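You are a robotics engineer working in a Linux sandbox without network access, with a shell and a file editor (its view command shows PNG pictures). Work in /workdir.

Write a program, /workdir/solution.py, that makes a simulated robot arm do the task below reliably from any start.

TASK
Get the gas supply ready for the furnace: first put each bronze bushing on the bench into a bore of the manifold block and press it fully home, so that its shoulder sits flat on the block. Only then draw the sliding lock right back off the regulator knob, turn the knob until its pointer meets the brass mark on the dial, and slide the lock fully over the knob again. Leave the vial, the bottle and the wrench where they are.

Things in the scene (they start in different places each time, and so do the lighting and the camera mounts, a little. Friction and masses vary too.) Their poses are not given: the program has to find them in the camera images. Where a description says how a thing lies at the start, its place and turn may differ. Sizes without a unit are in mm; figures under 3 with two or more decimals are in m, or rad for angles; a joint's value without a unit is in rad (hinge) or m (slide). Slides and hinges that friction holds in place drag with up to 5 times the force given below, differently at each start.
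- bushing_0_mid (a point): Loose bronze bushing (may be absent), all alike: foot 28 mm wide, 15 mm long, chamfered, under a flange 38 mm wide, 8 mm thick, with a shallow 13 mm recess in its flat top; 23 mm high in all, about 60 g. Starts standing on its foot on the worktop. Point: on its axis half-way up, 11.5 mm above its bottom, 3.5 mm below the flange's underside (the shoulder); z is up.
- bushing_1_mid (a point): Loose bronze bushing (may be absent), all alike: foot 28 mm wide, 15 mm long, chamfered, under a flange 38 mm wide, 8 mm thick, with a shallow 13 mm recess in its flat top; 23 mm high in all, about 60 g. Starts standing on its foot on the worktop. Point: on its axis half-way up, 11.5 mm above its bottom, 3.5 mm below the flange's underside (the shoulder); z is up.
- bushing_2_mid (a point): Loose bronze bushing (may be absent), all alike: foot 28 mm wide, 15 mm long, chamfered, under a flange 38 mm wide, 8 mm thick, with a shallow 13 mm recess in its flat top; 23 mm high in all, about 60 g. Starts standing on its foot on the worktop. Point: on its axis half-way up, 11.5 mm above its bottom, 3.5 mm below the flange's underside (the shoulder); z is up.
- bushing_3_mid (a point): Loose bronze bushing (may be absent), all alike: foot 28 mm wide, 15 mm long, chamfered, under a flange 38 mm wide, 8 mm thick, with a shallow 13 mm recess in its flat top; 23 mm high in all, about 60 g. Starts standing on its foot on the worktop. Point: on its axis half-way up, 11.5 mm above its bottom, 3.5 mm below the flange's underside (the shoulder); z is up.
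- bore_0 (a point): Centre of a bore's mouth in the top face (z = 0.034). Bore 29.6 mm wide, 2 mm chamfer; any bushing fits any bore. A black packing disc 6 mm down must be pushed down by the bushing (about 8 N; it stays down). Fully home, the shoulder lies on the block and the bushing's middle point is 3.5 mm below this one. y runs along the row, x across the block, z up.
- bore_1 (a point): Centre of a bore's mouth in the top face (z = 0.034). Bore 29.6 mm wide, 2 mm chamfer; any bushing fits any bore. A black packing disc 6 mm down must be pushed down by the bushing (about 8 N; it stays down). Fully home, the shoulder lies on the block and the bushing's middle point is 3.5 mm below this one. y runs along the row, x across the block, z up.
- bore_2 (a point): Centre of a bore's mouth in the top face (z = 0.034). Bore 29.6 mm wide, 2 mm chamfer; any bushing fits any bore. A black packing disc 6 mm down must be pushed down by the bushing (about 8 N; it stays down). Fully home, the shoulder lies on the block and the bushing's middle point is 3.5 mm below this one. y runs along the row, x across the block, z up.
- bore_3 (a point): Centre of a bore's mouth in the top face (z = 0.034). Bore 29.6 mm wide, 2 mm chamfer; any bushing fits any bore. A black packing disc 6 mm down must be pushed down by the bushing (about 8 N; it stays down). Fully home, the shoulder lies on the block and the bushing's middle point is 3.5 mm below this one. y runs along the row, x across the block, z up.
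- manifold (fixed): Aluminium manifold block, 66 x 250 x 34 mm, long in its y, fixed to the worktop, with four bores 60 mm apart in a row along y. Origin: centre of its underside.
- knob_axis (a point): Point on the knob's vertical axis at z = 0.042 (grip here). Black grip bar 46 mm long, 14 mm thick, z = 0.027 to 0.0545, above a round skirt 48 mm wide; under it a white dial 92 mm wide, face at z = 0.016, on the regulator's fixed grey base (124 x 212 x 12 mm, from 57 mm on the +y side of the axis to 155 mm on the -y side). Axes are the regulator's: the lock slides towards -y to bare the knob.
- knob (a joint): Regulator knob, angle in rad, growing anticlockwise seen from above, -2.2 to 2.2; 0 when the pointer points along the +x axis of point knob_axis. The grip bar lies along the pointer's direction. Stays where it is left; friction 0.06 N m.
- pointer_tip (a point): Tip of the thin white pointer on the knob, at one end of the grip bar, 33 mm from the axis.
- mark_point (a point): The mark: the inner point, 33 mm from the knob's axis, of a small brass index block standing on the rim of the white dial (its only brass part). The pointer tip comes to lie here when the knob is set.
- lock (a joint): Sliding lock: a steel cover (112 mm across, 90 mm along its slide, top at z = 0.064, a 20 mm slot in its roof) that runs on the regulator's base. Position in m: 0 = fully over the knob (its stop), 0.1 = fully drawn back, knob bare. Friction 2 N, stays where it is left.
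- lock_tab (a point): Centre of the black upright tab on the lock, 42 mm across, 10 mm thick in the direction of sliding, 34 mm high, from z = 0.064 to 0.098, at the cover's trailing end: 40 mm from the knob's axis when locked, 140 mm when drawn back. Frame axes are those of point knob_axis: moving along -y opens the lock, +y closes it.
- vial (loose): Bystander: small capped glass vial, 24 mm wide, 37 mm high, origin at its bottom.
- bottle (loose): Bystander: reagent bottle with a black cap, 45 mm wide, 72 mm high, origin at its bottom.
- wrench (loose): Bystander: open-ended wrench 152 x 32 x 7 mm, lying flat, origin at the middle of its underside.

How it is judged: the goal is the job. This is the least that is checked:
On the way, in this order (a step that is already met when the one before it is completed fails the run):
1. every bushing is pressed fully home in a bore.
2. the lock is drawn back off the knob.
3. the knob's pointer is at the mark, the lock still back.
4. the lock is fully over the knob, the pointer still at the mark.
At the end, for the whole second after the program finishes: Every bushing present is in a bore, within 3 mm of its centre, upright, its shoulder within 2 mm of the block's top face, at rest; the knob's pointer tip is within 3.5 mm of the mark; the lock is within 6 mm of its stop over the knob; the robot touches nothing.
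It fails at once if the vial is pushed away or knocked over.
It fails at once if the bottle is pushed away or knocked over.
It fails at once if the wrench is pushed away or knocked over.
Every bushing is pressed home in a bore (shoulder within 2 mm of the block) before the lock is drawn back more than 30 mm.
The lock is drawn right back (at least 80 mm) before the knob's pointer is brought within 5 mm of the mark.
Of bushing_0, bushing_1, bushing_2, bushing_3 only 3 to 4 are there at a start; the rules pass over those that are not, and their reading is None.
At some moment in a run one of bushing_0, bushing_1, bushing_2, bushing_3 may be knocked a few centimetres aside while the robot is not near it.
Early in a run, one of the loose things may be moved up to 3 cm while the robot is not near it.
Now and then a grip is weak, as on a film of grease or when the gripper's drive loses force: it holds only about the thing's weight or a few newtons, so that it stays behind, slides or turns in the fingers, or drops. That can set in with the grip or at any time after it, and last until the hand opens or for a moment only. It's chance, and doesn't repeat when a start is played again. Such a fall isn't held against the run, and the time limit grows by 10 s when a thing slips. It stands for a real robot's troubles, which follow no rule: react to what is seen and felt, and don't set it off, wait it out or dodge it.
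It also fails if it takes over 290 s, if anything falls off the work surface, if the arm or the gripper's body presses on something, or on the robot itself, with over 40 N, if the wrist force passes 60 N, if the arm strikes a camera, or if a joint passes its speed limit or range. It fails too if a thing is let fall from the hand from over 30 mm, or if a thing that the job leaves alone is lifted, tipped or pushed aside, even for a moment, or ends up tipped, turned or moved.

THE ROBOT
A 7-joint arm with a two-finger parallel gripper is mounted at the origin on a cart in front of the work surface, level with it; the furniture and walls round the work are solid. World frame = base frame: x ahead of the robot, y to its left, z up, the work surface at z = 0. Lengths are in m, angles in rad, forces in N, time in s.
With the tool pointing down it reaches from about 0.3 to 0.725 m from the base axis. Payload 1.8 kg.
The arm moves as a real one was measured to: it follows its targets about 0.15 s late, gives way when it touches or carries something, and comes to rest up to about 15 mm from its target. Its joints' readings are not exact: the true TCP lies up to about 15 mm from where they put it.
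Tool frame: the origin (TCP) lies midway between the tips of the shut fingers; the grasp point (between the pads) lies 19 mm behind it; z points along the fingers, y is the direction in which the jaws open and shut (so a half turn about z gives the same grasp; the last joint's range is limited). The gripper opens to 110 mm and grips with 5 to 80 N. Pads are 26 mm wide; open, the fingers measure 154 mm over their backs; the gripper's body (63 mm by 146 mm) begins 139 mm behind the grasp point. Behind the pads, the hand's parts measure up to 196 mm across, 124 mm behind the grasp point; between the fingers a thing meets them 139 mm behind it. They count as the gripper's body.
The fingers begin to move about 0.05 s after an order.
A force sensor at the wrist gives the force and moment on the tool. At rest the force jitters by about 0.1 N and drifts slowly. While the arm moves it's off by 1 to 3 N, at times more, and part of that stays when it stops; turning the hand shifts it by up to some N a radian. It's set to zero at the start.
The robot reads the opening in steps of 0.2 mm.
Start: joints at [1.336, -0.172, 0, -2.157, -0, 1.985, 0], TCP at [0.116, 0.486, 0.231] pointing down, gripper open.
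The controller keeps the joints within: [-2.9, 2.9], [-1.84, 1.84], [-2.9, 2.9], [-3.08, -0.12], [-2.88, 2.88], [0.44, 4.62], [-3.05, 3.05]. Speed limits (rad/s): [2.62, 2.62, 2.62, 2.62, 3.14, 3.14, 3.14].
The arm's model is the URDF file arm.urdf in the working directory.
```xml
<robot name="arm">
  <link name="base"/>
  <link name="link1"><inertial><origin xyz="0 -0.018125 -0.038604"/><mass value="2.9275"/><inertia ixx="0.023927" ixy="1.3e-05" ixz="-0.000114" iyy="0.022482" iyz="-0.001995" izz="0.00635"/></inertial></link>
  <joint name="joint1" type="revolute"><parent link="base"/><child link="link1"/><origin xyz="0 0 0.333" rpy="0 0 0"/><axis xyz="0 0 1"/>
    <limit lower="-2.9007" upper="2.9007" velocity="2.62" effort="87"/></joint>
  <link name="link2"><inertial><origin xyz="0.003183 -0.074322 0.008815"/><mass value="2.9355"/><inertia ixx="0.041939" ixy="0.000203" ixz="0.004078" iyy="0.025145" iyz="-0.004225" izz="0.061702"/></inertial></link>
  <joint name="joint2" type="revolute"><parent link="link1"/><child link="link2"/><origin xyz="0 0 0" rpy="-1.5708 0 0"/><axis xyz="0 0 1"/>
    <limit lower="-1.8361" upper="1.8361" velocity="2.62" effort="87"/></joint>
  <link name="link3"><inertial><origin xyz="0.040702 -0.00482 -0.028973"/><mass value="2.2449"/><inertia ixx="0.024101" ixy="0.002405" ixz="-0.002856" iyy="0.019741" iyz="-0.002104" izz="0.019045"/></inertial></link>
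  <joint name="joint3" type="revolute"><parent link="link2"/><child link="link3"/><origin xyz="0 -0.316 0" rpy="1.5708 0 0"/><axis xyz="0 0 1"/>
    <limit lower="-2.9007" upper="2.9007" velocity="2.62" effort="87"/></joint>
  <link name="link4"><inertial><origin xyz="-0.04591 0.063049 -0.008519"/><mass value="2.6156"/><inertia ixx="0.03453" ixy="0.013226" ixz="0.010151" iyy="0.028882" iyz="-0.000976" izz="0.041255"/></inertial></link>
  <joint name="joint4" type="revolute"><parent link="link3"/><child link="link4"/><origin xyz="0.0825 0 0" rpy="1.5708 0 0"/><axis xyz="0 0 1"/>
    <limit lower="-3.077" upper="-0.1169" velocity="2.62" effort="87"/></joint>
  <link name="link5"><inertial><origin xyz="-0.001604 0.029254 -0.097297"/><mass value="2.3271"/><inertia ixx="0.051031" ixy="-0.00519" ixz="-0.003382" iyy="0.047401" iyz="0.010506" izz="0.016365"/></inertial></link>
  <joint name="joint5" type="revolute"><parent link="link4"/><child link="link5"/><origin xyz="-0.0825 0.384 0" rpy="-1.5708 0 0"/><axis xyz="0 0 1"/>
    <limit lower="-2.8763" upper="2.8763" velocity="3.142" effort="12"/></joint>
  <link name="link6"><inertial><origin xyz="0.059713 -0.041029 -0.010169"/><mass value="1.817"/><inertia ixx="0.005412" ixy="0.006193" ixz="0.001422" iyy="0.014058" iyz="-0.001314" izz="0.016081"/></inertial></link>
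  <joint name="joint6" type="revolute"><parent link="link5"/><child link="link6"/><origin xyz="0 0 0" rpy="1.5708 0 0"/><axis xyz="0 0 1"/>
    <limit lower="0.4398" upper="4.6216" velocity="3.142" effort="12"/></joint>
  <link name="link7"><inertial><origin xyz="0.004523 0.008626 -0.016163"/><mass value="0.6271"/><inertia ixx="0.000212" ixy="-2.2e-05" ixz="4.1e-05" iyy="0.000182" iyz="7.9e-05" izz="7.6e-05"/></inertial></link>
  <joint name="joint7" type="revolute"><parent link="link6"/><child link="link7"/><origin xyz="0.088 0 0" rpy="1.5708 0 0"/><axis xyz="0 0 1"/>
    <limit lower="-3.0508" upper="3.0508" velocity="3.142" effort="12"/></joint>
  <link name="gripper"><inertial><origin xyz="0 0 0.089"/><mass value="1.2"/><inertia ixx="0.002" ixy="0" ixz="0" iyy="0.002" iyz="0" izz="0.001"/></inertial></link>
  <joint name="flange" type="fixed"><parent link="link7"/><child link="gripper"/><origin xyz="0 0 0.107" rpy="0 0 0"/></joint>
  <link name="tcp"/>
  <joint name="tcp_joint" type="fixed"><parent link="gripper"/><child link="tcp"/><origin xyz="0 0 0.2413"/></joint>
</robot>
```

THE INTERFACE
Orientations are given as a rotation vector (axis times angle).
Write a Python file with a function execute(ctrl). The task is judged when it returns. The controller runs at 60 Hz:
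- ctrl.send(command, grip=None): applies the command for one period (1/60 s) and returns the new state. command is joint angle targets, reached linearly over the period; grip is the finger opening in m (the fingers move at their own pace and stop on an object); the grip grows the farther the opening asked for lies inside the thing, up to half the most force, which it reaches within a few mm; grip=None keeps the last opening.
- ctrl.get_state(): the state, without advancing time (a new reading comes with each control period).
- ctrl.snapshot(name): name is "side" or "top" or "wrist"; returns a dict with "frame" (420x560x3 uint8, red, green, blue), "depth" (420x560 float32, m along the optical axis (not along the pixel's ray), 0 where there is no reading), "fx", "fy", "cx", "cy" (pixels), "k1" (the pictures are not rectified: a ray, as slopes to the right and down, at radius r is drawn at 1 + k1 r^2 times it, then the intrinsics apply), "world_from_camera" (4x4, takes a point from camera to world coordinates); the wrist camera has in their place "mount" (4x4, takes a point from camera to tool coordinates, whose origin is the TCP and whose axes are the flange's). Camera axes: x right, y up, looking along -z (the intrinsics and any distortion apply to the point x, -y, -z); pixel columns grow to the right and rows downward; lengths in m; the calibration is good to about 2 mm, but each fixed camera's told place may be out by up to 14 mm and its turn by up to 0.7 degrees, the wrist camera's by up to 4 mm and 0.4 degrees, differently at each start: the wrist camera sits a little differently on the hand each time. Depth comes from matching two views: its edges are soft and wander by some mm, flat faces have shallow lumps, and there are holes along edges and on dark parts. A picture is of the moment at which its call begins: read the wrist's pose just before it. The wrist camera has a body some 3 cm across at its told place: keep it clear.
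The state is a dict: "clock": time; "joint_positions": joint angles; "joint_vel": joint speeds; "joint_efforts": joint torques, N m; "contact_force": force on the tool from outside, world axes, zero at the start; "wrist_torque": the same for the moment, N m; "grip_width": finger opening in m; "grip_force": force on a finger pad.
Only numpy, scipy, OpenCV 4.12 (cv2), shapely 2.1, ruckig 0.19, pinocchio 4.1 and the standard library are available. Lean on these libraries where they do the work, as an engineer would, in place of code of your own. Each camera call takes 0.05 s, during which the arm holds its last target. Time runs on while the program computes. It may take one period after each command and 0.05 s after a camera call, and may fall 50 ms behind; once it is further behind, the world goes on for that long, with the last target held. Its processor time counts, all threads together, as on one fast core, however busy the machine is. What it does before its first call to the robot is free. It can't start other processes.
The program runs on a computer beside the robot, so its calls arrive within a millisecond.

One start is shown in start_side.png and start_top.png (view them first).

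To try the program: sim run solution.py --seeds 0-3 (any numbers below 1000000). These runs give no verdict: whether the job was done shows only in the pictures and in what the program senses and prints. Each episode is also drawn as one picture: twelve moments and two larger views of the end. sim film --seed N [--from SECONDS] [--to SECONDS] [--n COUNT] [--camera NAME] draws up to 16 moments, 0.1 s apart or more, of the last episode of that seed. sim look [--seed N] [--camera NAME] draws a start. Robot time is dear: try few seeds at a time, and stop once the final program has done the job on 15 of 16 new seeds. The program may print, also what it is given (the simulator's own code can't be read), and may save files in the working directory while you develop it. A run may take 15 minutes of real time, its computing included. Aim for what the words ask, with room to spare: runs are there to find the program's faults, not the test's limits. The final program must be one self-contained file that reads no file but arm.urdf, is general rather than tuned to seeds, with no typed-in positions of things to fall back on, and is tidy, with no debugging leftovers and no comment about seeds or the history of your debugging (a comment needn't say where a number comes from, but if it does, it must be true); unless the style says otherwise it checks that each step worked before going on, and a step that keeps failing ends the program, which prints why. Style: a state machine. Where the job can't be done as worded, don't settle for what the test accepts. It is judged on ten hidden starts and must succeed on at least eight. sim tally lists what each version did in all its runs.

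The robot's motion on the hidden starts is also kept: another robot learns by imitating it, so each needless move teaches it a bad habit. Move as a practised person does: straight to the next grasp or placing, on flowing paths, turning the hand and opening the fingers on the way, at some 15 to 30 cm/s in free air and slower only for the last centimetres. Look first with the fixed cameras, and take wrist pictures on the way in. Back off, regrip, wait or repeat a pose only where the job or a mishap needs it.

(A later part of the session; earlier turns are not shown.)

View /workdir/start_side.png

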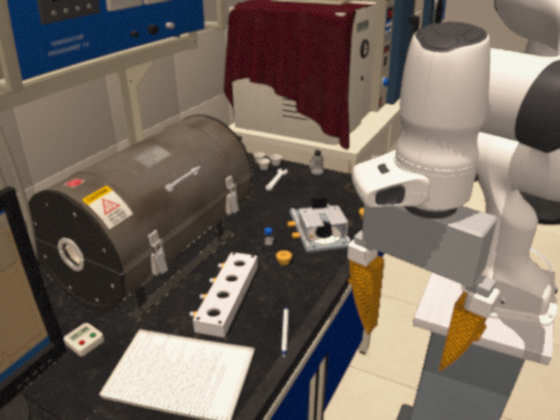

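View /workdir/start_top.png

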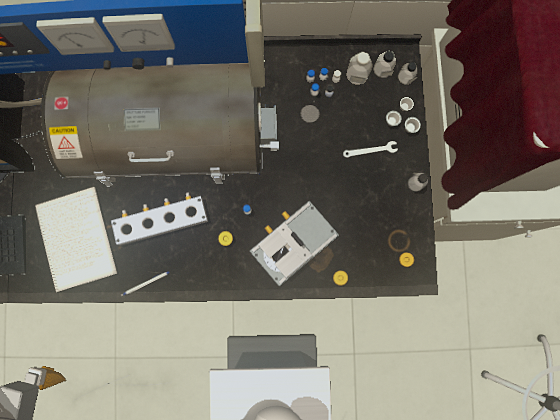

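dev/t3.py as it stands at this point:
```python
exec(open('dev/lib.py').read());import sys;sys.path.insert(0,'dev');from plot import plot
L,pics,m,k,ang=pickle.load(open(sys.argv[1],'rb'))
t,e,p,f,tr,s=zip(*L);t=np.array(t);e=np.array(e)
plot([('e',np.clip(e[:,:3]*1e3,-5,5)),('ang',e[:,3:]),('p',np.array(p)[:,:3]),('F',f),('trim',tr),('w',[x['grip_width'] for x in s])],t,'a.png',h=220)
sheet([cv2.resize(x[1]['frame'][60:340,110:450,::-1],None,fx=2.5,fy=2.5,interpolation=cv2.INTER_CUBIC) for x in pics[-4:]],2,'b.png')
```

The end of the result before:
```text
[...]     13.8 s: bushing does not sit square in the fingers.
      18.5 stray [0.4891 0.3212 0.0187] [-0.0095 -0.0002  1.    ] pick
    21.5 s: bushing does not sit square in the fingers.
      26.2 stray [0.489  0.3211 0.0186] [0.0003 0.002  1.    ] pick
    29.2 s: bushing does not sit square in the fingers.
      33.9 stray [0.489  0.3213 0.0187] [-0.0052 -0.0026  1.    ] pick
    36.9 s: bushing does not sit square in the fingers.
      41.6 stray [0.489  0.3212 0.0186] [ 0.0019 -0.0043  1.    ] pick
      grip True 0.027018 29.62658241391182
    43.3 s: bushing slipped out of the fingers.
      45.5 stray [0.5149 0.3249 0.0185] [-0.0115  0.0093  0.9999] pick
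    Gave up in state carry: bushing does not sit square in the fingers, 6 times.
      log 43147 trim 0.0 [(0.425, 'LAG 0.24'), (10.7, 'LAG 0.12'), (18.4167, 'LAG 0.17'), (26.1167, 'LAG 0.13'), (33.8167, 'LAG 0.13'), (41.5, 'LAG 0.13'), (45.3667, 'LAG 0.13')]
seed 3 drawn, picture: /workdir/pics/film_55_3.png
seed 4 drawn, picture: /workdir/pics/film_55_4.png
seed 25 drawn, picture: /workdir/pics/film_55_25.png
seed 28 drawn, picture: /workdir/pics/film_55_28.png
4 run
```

```bash
cd /workdir; cat > dev/t9.py <<'E'
exec(open('dev/lib.py').read());ims=[]
for key,lo,hi in(('43147',3,6.2),('34799',32.5,34.2)):
    L,pics,ev,m=load(key)
    for p in pics:
        if lo<p[0]<hi and p[2]=='wrist':
            v=mkview(p,m);im=v.rgb[...,::-1].copy();cv2.drawContours(im,blobs(v.hand,1),-1,(0,0,255));cv2.drawContours(im,blobs(v.bronze,1),-1,(0,255,0))
            print(key,p[0],v.bench,v.tool[:3,3],find_bushings(v),v.rgb[232,310])
            ims.append(cv2.resize(im[150:330,190:430],None,fx=2,fy=2,interpolation=2))
sheet(ims,4)
E
python3 dev/t9.py
```

View /workdir/a.png

```text
43147 3.0917 48.187897866386855 [0.4858 0.014  0.0748] [Bushing(xy=array([ 0.5103, -0.0225]), top=np.float32(0.02253278))] [52 48 51]
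43147 4.775 49.0063670411985 [0.5286 0.0297 0.0617] [] [203 187 122]
43147 5.225 49.97860574743904 [0.5599 0.1412 0.0666] [] [203 188 126]
43147 5.675 52.39063435068821 [0.5918 0.2532 0.0654] [] [204 190 128]
43147 5.9917 53.116398846312315 [0.6017 0.2927 0.064 ] [] [203 188 127]
43147 6.0583 52.95347871235722 [0.602  0.2929 0.0639] [] [204 188 127]
43147 6.125 52.963975155279506 [0.602  0.2929 0.0639] [] [203 189 128]
34799 32.6333 54.842334233423344 [ 0.6393 -0.1854  0.1194] [] [ 98 100 105]
34799 33.0833 57.25582160783346 [ 0.669  -0.1095  0.0994] [] [81 79 85]
34799 33.55 55.32975941422594 [ 0.681  -0.0811  0.0767] [] [61 60 62]
34799 33.6167 55.1044018552551 [ 0.6811 -0.0811  0.0768] [] [60 62 66]
34799 33.6833 55.55306821174611 [ 0.681  -0.0811  0.0767] [] [60 57 63]
34799 33.95 55.165626625064995 [ 0.6809 -0.0809  0.0766] [] [70 68 71]
34799 34.0167 54.93013291360615 [ 0.6808 -0.0807  0.0765] [] [70 68 72]
34799 34.0833 55.43503572373644 [ 0.6809 -0.0807  0.0765] [] [73 71 75]
```

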